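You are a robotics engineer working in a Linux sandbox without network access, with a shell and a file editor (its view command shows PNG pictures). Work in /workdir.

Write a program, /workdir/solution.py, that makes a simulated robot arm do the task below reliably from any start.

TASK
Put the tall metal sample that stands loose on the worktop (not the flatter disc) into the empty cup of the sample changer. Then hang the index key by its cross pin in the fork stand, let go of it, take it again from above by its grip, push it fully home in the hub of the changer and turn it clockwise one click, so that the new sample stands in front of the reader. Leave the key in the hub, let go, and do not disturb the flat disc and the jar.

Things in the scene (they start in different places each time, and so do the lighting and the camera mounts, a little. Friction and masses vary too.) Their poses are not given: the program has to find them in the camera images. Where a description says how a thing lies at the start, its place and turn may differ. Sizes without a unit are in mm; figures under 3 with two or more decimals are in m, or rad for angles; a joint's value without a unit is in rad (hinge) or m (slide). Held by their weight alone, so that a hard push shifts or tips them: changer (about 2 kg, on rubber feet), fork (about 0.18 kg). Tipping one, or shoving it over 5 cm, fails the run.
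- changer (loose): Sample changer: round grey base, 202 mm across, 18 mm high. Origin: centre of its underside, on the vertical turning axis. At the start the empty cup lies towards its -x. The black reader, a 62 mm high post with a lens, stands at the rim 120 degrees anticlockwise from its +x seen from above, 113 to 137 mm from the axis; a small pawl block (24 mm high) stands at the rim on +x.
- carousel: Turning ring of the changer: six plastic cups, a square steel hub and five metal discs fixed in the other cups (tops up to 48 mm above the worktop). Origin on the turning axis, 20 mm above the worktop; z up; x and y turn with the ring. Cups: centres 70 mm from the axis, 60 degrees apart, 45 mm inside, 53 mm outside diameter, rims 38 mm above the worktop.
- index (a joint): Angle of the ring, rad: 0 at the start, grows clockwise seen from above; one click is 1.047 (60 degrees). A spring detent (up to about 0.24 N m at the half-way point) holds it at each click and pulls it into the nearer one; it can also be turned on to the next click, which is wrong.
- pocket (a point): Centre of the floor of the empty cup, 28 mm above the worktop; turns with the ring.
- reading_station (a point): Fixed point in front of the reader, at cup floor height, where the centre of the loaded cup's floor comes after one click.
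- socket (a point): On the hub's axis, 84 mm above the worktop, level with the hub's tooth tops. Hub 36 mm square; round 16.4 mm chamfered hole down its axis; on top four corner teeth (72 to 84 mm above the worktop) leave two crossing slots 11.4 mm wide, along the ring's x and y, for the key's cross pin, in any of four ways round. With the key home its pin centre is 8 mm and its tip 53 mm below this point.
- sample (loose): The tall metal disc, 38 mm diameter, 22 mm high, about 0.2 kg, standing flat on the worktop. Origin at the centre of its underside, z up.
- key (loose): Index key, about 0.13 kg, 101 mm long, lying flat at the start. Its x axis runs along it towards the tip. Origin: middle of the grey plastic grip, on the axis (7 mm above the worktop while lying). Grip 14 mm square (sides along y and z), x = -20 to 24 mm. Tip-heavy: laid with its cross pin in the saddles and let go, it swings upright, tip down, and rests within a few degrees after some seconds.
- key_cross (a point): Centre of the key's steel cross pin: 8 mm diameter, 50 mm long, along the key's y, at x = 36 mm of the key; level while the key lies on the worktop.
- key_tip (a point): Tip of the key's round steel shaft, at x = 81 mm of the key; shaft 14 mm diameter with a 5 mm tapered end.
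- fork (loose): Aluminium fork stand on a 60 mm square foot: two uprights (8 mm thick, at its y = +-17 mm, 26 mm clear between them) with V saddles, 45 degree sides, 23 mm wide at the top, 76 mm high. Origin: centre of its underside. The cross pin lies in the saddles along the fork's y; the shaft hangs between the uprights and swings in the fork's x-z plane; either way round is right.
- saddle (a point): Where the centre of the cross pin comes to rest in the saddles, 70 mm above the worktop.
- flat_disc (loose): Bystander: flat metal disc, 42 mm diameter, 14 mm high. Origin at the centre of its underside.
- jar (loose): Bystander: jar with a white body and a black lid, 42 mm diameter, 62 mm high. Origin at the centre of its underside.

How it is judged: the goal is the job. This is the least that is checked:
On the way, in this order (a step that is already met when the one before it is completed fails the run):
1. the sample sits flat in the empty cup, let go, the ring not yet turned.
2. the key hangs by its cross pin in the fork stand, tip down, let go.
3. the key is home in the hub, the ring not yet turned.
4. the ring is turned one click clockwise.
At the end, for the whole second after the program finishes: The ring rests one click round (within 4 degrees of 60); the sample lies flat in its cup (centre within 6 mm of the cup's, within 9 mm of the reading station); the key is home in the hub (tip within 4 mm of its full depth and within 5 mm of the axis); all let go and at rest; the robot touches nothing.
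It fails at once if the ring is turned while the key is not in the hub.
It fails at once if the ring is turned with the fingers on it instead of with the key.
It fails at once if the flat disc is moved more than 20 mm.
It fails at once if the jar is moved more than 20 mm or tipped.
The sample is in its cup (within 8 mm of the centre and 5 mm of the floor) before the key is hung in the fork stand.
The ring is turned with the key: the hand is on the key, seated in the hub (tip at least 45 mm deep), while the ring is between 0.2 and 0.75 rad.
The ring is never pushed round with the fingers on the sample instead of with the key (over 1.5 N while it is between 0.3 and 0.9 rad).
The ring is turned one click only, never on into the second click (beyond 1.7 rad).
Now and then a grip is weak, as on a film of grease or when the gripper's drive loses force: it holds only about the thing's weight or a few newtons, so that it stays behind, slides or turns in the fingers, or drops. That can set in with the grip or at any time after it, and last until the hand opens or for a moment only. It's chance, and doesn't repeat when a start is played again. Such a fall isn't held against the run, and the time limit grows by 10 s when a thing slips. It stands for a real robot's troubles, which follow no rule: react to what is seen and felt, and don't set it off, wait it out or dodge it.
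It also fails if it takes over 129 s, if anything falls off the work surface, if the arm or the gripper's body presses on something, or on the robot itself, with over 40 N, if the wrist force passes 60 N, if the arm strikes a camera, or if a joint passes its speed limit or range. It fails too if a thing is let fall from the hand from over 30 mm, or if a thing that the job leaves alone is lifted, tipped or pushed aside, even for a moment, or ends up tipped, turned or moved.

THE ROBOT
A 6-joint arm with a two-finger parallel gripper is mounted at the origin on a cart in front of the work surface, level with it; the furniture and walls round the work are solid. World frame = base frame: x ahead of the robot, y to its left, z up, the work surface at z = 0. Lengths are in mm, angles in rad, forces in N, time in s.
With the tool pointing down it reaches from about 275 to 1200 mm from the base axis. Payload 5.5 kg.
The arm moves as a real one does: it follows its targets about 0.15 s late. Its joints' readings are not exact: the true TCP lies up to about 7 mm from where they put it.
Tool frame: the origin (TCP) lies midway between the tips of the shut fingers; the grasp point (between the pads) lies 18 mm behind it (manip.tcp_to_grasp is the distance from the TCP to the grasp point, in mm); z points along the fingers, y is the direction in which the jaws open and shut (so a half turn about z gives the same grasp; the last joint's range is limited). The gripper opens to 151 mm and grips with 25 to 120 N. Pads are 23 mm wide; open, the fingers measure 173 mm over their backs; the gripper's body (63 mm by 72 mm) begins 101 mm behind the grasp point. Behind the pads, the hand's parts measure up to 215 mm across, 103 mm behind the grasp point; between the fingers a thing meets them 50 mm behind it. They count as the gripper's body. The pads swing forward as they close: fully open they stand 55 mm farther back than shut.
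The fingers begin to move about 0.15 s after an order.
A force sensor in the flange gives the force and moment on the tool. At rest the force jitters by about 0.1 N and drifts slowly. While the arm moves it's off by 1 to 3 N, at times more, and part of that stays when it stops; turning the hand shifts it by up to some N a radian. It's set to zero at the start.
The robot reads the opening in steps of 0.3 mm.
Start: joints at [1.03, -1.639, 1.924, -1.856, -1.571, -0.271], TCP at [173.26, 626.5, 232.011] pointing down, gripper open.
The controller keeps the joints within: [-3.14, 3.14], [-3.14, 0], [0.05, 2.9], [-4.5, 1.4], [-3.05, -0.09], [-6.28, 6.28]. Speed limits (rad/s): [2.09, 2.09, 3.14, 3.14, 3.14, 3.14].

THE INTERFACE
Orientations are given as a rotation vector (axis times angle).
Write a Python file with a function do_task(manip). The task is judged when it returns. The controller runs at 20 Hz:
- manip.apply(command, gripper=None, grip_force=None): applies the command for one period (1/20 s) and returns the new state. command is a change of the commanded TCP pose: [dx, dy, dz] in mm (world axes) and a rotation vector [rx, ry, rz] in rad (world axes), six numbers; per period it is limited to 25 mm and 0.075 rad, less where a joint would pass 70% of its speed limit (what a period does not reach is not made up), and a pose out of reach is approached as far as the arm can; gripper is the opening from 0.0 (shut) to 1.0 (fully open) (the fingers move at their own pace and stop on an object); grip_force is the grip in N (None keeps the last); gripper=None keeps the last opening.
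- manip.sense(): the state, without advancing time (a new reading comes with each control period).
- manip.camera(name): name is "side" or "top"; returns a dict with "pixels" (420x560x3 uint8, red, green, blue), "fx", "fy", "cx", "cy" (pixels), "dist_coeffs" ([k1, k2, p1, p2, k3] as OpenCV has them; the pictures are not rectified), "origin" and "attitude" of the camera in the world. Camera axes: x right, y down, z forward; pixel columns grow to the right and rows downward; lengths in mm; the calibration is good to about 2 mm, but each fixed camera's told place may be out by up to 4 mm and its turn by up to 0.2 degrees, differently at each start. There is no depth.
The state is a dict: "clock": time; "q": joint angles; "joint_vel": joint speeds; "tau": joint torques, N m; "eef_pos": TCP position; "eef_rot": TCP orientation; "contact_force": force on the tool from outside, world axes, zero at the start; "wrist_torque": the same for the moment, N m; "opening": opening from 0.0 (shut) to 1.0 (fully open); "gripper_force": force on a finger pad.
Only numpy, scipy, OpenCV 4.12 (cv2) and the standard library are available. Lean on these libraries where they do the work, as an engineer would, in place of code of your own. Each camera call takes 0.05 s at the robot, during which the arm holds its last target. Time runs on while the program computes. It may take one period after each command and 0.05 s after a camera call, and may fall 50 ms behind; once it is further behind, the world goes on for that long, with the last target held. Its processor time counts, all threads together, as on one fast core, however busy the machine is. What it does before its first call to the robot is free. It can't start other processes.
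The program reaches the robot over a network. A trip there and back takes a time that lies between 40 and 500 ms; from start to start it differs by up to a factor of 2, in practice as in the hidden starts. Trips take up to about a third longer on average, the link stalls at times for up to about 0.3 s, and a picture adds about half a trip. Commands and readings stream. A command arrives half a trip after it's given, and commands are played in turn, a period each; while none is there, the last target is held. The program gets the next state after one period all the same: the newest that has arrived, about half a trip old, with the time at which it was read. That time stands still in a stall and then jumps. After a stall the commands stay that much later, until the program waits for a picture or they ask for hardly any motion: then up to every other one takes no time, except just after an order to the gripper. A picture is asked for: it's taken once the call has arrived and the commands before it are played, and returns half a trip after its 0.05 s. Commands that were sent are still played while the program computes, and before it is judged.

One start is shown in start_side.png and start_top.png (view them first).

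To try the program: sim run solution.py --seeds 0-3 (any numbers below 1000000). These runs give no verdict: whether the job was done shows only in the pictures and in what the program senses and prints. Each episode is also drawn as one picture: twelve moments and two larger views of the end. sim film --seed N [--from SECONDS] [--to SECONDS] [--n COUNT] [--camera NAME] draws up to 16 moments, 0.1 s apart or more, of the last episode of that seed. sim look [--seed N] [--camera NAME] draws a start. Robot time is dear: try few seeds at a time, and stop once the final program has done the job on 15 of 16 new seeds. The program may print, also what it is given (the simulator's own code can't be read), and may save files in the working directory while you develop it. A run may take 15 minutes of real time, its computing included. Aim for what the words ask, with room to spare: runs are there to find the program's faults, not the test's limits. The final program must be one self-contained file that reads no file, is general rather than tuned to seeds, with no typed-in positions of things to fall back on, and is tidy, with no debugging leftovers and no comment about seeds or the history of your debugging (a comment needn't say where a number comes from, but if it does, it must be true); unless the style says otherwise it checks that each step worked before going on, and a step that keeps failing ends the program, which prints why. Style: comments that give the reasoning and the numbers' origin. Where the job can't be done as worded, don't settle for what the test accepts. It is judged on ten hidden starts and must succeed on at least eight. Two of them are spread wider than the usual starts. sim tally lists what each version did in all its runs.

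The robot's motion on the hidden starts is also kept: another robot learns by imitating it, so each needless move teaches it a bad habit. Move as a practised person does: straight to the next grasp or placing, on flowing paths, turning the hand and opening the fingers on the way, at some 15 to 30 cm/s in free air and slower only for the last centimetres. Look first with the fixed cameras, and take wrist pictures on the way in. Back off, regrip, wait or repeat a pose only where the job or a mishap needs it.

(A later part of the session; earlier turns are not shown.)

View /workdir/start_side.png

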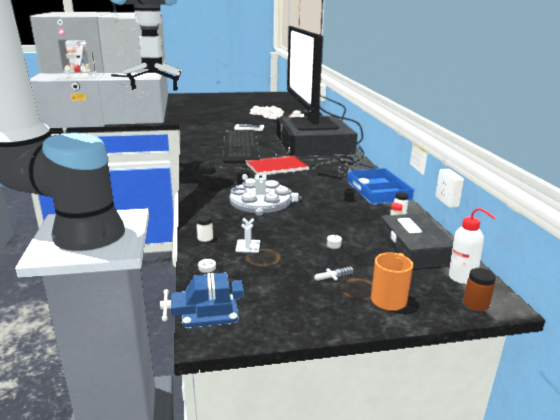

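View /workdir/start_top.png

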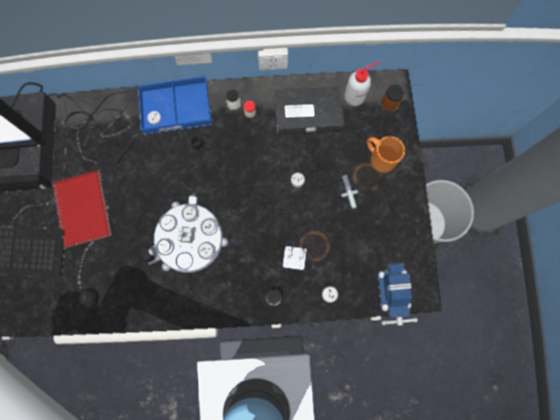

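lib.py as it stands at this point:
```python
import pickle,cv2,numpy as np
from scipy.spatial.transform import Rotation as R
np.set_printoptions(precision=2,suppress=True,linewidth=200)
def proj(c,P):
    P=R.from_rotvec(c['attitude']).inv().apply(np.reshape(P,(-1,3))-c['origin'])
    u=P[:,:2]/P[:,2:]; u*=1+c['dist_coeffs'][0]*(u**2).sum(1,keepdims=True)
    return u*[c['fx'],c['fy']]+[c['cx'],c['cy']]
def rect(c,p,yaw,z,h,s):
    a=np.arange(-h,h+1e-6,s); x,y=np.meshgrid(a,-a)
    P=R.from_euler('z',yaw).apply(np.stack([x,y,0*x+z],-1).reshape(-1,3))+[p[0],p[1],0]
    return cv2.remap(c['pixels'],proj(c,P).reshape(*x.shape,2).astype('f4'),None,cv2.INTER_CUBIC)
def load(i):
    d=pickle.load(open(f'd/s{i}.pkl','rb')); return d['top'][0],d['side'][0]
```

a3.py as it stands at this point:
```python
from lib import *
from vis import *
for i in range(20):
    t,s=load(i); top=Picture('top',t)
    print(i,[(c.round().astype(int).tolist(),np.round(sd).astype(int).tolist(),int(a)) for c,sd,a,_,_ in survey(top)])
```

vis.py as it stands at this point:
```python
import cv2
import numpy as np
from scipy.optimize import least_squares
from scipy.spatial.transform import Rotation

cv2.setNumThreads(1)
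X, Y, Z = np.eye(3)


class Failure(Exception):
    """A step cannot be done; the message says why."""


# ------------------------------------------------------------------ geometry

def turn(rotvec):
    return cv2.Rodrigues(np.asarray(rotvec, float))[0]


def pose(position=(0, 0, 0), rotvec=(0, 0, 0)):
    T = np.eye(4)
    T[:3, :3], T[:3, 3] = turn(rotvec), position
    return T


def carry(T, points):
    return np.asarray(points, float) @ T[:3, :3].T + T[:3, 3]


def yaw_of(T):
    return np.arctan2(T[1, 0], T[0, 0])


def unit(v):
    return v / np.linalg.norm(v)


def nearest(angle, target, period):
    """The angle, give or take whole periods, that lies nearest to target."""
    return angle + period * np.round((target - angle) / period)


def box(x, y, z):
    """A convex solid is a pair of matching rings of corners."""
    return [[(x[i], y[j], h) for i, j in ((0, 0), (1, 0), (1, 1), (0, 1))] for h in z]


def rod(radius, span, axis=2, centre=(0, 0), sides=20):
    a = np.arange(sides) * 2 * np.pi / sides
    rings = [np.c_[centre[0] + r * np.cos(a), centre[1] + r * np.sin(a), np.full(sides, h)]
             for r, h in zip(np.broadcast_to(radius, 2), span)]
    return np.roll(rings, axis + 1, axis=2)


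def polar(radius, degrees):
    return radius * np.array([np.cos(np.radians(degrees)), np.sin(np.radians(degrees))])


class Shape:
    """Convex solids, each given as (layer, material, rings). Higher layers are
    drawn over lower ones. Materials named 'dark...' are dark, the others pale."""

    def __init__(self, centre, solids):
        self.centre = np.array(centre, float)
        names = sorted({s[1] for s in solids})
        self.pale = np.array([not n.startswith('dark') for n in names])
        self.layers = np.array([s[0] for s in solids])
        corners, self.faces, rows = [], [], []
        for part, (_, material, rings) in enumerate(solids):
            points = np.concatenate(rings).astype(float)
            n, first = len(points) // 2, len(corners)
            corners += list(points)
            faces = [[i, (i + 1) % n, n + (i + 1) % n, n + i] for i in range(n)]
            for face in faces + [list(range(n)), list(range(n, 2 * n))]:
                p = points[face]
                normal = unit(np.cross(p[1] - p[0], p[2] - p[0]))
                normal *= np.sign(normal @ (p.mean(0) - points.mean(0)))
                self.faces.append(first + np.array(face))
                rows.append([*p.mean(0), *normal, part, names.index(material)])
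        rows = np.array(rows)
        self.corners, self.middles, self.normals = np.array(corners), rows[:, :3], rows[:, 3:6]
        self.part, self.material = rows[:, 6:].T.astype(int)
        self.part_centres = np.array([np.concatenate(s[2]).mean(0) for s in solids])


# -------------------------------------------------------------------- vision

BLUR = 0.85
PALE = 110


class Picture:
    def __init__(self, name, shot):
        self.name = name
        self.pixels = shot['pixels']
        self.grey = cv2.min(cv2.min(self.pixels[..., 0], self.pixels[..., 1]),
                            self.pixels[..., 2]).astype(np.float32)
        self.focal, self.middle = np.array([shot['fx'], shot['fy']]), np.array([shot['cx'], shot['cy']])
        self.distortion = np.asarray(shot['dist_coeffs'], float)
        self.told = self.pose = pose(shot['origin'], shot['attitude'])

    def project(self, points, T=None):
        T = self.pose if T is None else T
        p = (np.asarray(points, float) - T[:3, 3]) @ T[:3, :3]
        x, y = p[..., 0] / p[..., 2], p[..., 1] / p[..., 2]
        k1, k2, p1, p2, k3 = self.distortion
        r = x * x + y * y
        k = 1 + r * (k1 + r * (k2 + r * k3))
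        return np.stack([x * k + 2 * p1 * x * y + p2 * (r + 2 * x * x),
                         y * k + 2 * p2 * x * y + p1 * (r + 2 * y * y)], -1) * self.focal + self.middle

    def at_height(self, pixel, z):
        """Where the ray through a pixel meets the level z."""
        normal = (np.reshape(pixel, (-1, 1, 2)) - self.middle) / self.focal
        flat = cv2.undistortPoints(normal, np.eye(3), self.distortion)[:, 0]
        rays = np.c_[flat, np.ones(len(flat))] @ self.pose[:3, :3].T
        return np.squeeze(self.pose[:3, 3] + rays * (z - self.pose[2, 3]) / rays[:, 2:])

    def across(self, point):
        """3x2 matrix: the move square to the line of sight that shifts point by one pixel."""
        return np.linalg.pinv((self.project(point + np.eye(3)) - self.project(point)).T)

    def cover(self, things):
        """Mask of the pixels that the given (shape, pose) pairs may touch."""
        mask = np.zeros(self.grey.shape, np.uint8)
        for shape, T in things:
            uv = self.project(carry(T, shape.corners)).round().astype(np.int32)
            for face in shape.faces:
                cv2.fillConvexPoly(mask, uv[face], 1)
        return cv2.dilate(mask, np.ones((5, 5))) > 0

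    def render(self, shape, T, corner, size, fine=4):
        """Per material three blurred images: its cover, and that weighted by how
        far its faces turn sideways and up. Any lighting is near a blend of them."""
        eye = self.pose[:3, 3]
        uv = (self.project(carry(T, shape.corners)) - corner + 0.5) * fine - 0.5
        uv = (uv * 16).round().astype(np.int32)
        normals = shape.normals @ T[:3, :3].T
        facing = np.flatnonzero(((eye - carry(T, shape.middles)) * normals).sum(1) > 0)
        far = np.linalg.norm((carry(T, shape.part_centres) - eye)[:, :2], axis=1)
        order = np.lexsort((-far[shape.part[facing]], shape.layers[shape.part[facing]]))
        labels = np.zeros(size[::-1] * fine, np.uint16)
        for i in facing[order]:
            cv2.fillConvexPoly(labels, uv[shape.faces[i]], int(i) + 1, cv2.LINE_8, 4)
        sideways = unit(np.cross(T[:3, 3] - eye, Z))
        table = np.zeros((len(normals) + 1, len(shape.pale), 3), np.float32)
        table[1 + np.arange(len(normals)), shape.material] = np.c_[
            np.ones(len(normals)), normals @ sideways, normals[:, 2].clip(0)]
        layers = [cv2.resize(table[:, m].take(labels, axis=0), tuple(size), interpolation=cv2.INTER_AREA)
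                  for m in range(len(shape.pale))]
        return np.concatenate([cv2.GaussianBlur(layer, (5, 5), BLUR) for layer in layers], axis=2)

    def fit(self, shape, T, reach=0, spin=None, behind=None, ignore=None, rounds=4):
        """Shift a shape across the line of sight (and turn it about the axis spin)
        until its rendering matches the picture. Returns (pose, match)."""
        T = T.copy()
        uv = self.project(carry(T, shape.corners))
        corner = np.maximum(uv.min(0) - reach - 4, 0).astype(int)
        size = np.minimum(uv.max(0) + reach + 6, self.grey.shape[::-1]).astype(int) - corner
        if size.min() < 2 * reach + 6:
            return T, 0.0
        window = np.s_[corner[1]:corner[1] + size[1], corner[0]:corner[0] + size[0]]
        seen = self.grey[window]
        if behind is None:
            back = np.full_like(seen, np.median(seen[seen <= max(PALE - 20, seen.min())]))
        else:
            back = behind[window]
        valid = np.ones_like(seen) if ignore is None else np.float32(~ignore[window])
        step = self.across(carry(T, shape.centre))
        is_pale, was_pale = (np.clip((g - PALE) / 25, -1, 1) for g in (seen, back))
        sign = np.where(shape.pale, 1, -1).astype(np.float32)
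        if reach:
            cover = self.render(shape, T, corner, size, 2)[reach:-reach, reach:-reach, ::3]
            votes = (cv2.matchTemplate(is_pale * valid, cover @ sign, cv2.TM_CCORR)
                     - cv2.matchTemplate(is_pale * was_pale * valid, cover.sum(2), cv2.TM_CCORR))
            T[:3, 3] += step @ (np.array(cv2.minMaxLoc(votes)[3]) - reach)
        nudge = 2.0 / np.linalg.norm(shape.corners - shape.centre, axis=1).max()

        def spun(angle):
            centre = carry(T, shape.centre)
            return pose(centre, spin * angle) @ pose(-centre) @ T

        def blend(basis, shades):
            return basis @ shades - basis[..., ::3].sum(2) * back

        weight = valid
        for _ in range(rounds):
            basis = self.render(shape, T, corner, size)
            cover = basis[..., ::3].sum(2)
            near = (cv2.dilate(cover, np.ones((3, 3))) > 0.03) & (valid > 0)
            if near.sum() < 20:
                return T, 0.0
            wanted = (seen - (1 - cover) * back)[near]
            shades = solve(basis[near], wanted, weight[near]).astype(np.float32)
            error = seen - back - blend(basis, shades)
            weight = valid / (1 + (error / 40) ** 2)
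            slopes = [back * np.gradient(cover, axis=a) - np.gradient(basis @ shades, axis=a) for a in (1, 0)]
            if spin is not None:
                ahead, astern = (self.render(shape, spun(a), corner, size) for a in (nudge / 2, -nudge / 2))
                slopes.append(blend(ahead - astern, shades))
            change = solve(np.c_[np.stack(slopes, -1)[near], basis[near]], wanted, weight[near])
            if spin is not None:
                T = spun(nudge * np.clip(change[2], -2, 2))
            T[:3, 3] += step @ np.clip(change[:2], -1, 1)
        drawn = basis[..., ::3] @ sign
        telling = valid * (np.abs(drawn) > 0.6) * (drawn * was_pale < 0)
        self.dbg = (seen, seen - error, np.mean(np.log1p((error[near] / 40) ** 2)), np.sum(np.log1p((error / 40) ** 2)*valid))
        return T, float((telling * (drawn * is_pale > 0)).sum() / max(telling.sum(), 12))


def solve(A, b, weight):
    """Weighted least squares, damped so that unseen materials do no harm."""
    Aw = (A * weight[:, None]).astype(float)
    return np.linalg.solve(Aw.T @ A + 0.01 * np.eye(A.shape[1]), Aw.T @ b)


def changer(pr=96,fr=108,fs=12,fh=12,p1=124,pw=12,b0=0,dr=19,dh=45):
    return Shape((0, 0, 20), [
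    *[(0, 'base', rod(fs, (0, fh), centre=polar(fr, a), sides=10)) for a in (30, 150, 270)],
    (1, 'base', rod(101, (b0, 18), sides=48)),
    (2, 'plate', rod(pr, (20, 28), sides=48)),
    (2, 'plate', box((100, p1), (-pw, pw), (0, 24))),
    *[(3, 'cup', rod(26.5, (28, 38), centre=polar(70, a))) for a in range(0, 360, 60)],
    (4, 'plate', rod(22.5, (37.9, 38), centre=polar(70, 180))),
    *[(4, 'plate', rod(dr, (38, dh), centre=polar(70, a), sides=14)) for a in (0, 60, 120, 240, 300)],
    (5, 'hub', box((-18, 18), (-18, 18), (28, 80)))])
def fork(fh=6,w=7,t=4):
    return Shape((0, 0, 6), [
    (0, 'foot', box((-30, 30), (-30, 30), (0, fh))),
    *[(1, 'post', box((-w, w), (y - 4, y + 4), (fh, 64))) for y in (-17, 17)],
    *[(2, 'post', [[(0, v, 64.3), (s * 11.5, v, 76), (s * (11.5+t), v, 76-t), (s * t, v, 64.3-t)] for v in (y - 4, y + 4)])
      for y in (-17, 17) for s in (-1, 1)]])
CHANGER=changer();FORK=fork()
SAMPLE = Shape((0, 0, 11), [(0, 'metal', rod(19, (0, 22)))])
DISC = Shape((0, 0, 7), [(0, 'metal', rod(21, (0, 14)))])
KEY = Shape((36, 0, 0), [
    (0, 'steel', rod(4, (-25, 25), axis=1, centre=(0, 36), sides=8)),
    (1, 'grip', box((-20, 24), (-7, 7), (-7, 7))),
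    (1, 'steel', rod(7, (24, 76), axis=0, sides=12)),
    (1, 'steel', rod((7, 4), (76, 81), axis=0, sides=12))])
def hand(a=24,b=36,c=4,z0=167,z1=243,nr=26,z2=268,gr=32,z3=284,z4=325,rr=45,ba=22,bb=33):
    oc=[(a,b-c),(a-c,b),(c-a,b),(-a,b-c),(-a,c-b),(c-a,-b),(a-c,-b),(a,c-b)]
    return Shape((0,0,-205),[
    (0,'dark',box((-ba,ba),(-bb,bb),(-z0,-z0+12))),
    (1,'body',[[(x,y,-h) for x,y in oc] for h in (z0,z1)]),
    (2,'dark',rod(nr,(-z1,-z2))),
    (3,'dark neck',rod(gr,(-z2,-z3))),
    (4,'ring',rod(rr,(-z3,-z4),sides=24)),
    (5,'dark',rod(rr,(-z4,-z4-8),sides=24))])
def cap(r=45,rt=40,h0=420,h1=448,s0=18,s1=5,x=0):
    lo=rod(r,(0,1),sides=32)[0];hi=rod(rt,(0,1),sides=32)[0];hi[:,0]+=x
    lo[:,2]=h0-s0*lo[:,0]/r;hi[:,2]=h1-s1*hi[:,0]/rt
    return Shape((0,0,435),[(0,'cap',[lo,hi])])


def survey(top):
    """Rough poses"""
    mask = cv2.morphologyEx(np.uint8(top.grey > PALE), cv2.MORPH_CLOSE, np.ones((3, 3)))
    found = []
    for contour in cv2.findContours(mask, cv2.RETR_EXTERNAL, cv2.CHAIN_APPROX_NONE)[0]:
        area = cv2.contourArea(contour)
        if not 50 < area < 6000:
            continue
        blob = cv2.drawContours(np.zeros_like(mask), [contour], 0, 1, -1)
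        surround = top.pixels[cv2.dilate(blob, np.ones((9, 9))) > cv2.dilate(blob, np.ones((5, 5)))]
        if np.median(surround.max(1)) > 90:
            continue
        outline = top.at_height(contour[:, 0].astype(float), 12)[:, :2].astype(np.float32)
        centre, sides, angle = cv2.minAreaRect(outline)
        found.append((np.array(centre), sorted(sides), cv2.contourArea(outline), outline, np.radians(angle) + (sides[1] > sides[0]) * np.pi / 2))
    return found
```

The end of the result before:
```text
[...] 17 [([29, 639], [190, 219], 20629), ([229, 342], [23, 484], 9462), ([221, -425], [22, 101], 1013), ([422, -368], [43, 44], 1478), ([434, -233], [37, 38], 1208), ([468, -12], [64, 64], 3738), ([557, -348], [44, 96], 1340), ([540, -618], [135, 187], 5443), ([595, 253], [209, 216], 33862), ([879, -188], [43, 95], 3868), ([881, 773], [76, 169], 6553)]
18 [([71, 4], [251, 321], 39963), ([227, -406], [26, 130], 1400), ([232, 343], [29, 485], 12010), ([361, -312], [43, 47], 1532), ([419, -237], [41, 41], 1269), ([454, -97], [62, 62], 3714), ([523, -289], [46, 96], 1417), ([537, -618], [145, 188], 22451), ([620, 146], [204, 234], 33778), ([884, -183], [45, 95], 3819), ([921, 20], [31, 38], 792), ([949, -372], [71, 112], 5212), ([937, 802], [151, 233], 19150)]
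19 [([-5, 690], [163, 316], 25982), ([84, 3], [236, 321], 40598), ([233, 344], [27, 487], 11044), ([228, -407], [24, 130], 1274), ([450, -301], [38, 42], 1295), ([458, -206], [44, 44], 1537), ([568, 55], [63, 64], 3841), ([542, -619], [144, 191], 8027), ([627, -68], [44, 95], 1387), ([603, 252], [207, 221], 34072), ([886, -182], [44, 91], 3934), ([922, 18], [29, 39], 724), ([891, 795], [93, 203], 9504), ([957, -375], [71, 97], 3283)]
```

```bash
cd /workdir; python3 - <<'E'
s=open('vis.py').read()
s=s[:s.index('def survey')]+'''
def blobs(top):
    """Outlines (in mm) of the pale patches that have dark worktop all round them."""
    mask = cv2.morphologyEx(np.uint8(top.grey > PALE), cv2.MORPH_CLOSE, np.ones((3, 3)))
    for contour in cv2.findContours(mask, cv2.RETR_EXTERNAL, cv2.CHAIN_APPROX_NONE)[0]:
        if 50 < cv2.contourArea(contour) < 6000:
            blob = cv2.drawContours(np.zeros_like(mask), [contour], 0, 1, -1)
            surround = top.pixels[cv2.dilate(blob, np.ones((9, 9))) > cv2.dilate(blob, np.ones((5, 5)))]
            if np.median(surround.max(1)) < 110:
                yield top.at_height(contour[:, 0], 12)[:, :2].astype(np.float32)

def grey_at(pic, points):
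    uv = pic.project(points).astype(np.float32)
    return cv2.remap(pic.grey, uv.reshape(-1, uv.shape[-2], 2), None, cv2.INTER_LINEAR).reshape(uv.shape[:-1])

def settle(pic, shape, T, z=0):
    c = carry(T, shape.centre)
    return pose(pic.at_height(pic.project(c), c[2] - T[2, 3] + z) - c) @ T

def survey(top):
    out={'discs':[]}
    for outline in blobs(top):
        centre, sides, angle = cv2.minAreaRect(outline)
        short, long = sorted(sides)
        yaw = np.radians(angle) + (sides[1] > sides[0]) * np.pi / 2
        fill = cv2.contourArea(outline) / (short * long)
        if 33 < short and long < 52 and fill > 0.72:
            out['discs'].append((short*long*fill,pose([*centre,0])))
        elif 57 < short and long < 74 and fill > 0.8:
            out['fork']=pose([*centre,0],Z*yaw)
        elif 38 < short < 56 and 85 < long < 108 and fill < 0.5:
            Ts=[pose([*centre,7],Z*a)@pose(-30.5*X) for a in (yaw,yaw+np.pi)]
            out['key']=max(Ts,key=lambda T:grey_at(top,carry(T,[(38,y,0) for y in (-20,-14,14,20)])).sum())
        elif 195 < short < 225 and long < 260:
            rim = least_squares(lambda c: np.linalg.norm(outline - c, axis=1) - 101, centre, loss='cauchy', f_scale=2)
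            if np.median(np.abs(rim.fun)) < 2.5:
                a=np.arange(360)
                g=grey_at(top,np.c_[rim.x+polar(115,a).T,np.full(360,20)])
                score=sum(w*np.roll(g,-(o+d)) for o,w in ((0,2),(30,1),(150,1),(270,1)) for d in range(-4,5))
                out['changer']=pose([*rim.x,0],Z*np.radians(score.argmax()))
    d=sorted(out.pop('discs'),key=lambda e:e[0]); assert len(d)==2
    out['sample'],out['disc']=d[0][1],d[1][1]
    return out
'''
open('vis.py','w').write(s)
E
cat > a3.py <<'E'
from lib import *
from vis import *
import time
SH=dict(changer=CHANGER,fork=FORK,sample=SAMPLE,disc=DISC,key=KEY)
rows=[];ALL={}
def tile(p):
    im=np.hstack(p.dbg[:2]).clip(0,255).astype('u1'); k=min(400/im.shape[1],200/im.shape[0]); im=cv2.resize(im,None,fx=k,fy=k,interpolation=0); o=np.zeros((200,400),'u1');o[:im.shape[0],:im.shape[1]]=im[:200,:400];return o
for i in range(20):
    t,s=load(i); t0=time.process_time(); top=Picture('top',t); side=Picture('side',s)
    T=survey(top);t1=time.process_time();r1=[];r2=[];txt=''
    for n in SH:
        U,m=top.fit(SH[n],T[n],spin=None if n in('sample','disc') else Z); r1.append(tile(top))
        T[n]=settle(top,SH[n],U,7*(n=='key'))
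    t2=time.process_time()
    for n in SH:
        ig=side.cover([(SH[k],T[k]) for k in SH if k!=n])
        if n=='fork':
            c=[]
            for a in (0,np.pi/2):
                V=T[n]@pose(rotvec=Z*a);U,m=side.fit(FORK,V,reach=2,ignore=ig,rounds=2);c.append((side.dbg[3],V,m))
            T[n]=min(c,key=lambda e:e[0])[1];txt+=' [%.0f %.0f %.0f]'%(c[0][0],c[1][0],np.degrees(nearest(yaw_of(T[n]),0,np.pi)))
        U,m=side.fit(SH[n],T[n],reach=6 if n=='changer' else 2,ignore=ig);r2.append(tile(side))
        d=side.project(carry(U,SH[n].centre))-side.project(carry(T[n],SH[n].centre))
        if n=='changer': side.pose=pose(T[n][:3,3]-U[:3,3])@side.pose
        txt+=' %s %s %.2f'%(n[:2],d,m); ALL[i,n]=(T[n],U,side.pose)
    print(i,txt,np.diff([t0,t1,t2,time.process_time()]))
    if i in(0,3,8,13,19): rows+=[np.hstack(r1),np.hstack(r2)]
cv2.imwrite('T.png',np.vstack(rows));pickle.dump(ALL,open('d/all.pkl','wb'))
E
OMP_NUM_THREADS=1 python3 a3.py
```

View /workdir/T.png

```text
0  ch [-1.4  -0.32] 0.99 [62 421 13] fo [-0.03  0.35] 1.00 sa [0.24 0.12] 1.00 di [-0.15  0.18] 1.00 ke [0.28 1.01] 0.80 [0.03 0.07 0.05]
1  ch [ 0.17 -0.06] 0.96 [75 530 -20] fo [0.06 0.8 ] 1.00 sa [-0.37  0.6 ] 1.00 di [-0.2  -0.24] 1.00 ke [-1.21 -0.53] 0.74 [0.02 0.07 0.05]
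2  ch [-1.54 -1.63] 0.99 [243 69 -24] fo [-0.22  0.64] 1.00 sa [-0.26  0.42] 1.00 di [0.51 0.95] 1.00 ke [0.83 0.73] 0.84 [0.02 0.06 0.06]
3  ch [1.88 0.54] 0.96 [925 1336 -5] fo [0.05 0.67] 0.69 sa [-0.03  0.63] 1.00 di [-0.34  0.54] 1.00 ke [-0.96  0.4 ] 0.77 [0.05 0.13 0.05]
4  ch [ 0.39 -0.65] 0.97 [56 479 -19] fo [0.04 0.78] 1.00 sa [-0.07  0.74] 1.00 di [0.78 1.18] 0.99 ke [1.66 0.86] 0.74 [0.02 0.08 0.06]
5  ch [-0.78 -1.65] 0.88 [589 98 -26] fo [-0.25  0.82] 0.98 sa [0.67 1.43] 0.97 di [-0.04  1.02] 0.98 ke [0.56 1.04] 0.77 [0.02 0.09 0.06]
6  ch [ 0.69 -1.08] 0.96 [114 753 -10] fo [-0.42  0.15] 1.00 sa [-0.75  0.05] 1.00 di [-1.64 -3.57] 0.21 ke [-0.62 -0.09] 0.79 [0.02 0.09 0.06]
7  ch [-1.38 -0.65] 0.88 [616 148 18] fo [-0.44  0.58] 1.00 sa [-0.54  0.38] 0.97 di [-0.83  0.61] 0.99 ke [-1.37 -0.27] 0.76 [0.02 0.08 0.06]
8  ch [0.73 0.46] 0.99 [75 594 -8] fo [-0.12  0.12] 1.00 sa [ 0.25 -0.33] 0.82 di [-0.32  0.24] 1.00 ke [0.14 0.14] 0.92 [0.03 0.1  0.07]
9  ch [-3.53 -0.73] 0.95 [132 595 24] fo [0.68 0.8 ] 1.00 sa [-0.1   0.51] 1.00 di [0.53 0.69] 1.00 ke [-0.54  0.95] 0.80 [0.02 0.08 0.06]
10  ch [-0.72 -1.37] 0.95 [442 637 19] fo [-0.15  0.29] 1.00 sa [-0.26  0.42] 1.00 di [-0.15  0.41] 1.00 ke [-0.65  0.06] 0.85 [0.03 0.09 0.05]
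Traceback (most recent call last):
  File "/workdir/a3.py", line 12, in <module>
    U,m=top.fit(SH[n],T[n],spin=None if n in('sample','disc') else Z); r1.append(tile(top))
                      ~^^^
KeyError: 'changer'
```

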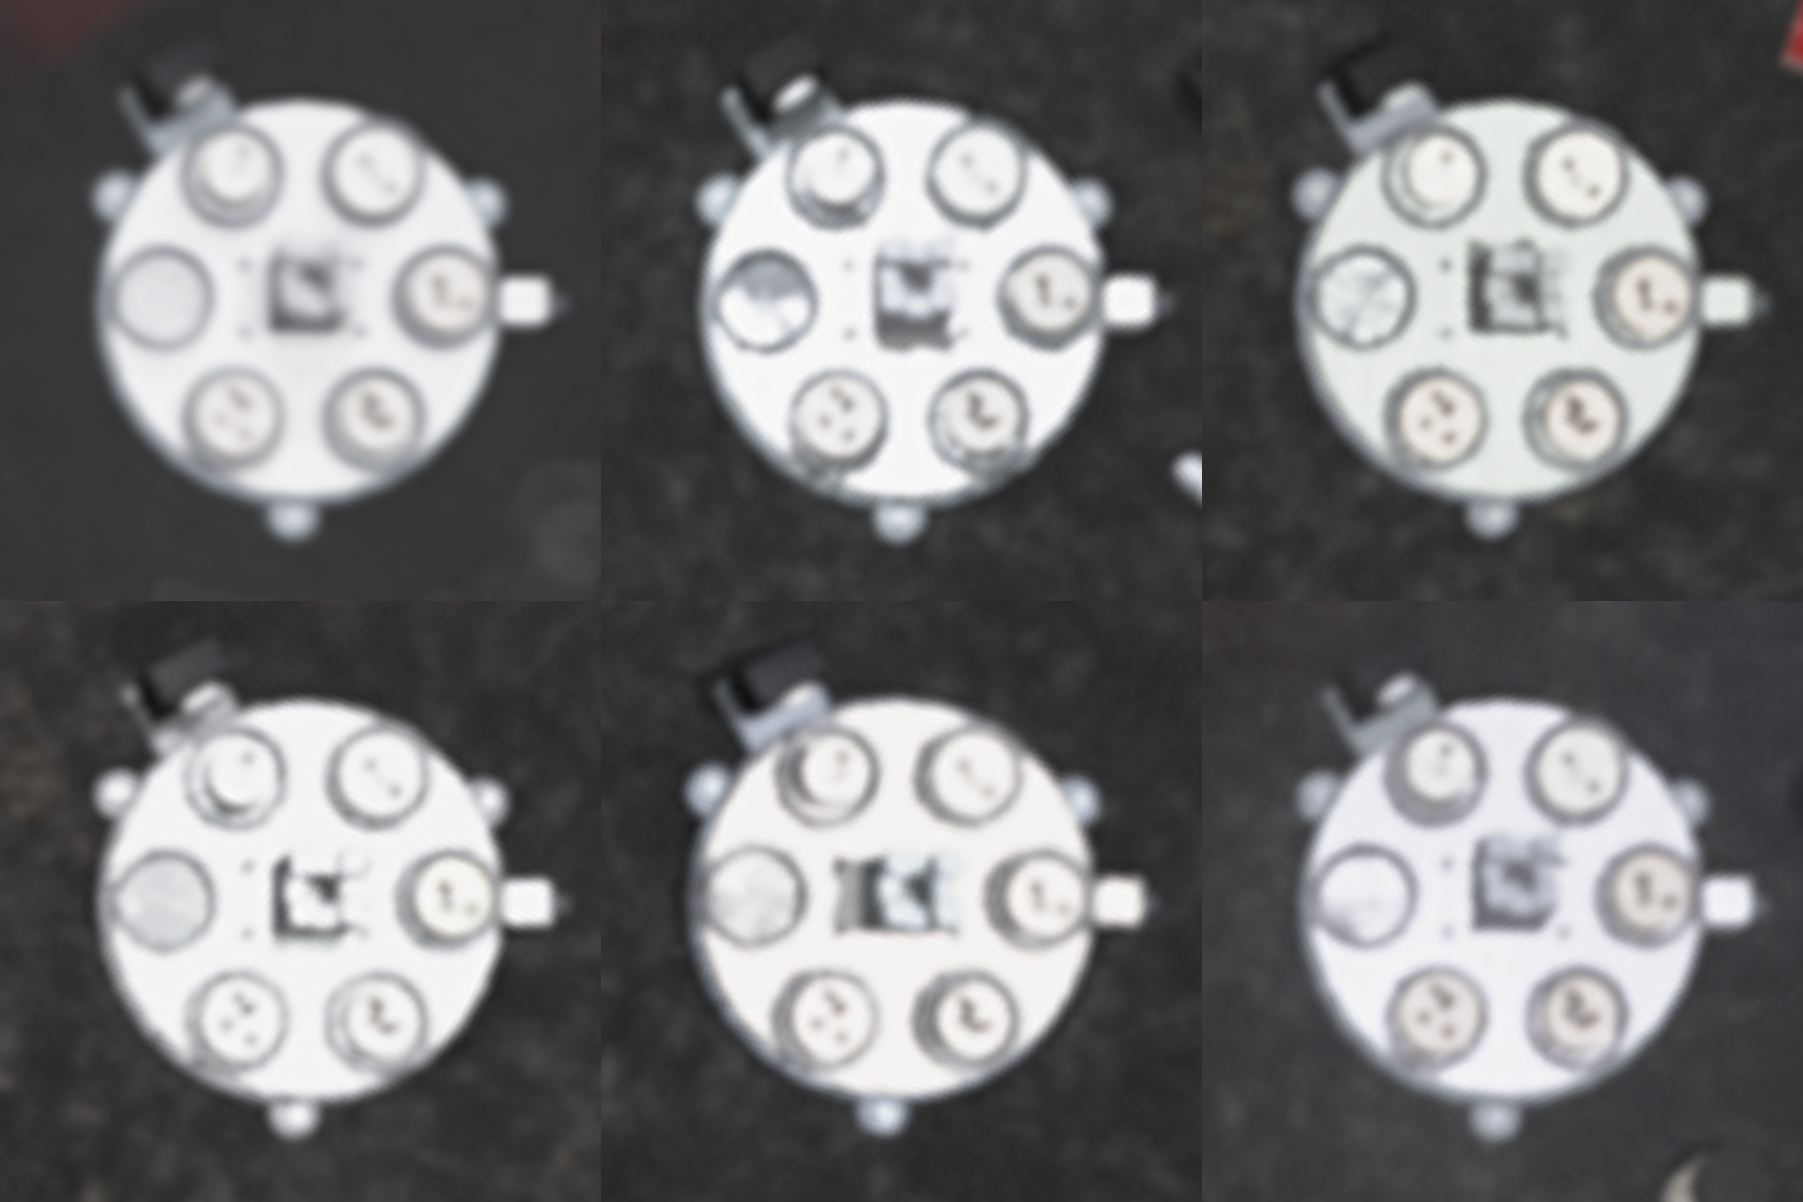

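```bash
cd /workdir; sed -i 's/np.median(np.abs(rim.fun)) < 2.5/np.median(np.abs(rim.fun)) < 5/' vis.py; OMP_NUM_THREADS=1 python3 a3.py | tail -9
```

View /workdir/T.png

```text
11  ch [ 1.24 -1.57] 0.97 [1350 737 -22] fo [-0.3   0.27] 0.79 sa [-0.18  0.21] 1.00 di [0.34 0.46] 1.00 ke [0.4  1.26] 0.74 [0.02 0.06 0.06]
12  ch [-1.88  0.04] 0.85 [162 821 -22] fo [0.32 0.18] 1.00 sa [0.18 0.47] 0.98 di [0.62 0.16] 0.99 ke [-0.6  -0.38] 0.82 [0.02 0.11 0.08]
13  ch [-1.18 -0.63] 0.97 [54 182 -29] fo [-0.24  0.02] 1.00 sa [-0.37  0.29] 1.00 di [-0.35  0.03] 1.00 ke [-0.05  0.31] 0.75 [0.03 0.09 0.09]
14  ch [-0.1   0.66] 0.97 [68 469 12] fo [0.23 0.53] 1.00 sa [-0.16  0.57] 0.99 di [-0.07  0.61] 1.00 ke [0.34 0.44] 0.82 [0.03 0.1  0.06]
15  ch [0.2  0.27] 0.92 [79 377 -9] fo [-0.29  0.05] 1.00 sa [-0.79  0.06] 0.99 di [-0.6  0. ] 1.00 ke [-0.6   0.46] 0.75 [0.04 0.12 0.08]
16  ch [ 0.34 -0.28] 0.93 [140 731 21] fo [-0.05  0.33] 1.00 sa [-0.02 -0.16] 0.97 di [-0.68  0.08] 1.00 ke [-0.22 -1.06] 0.75 [0.03 0.11 0.06]
17  ch [0.14 0.73] 0.99 [72 685 6] fo [-0.1   0.33] 1.00 sa [-0.18  0.28] 1.00 di [0.12 0.14] 1.00 ke [-0.01  0.43] 0.79 [0.02 0.08 0.06]
18  ch [-0.64 -1.3 ] 0.95 [113 736 4] fo [-0.26  0.73] 1.00 sa [-0.71  0.84] 1.00 di [-0.13  0.18] 0.44 ke [-0.19  1.1 ] 0.89 [0.02 0.08 0.07]
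19  ch [-0.45 -0.31] 0.96 [42 197 2] fo [0.1  0.86] 1.00 sa [-0.2   1.49] 1.00 di [-0.24  1.28] 1.00 ke [0.44 1.6 ] 0.65 [0.02 0.12 0.08]
```

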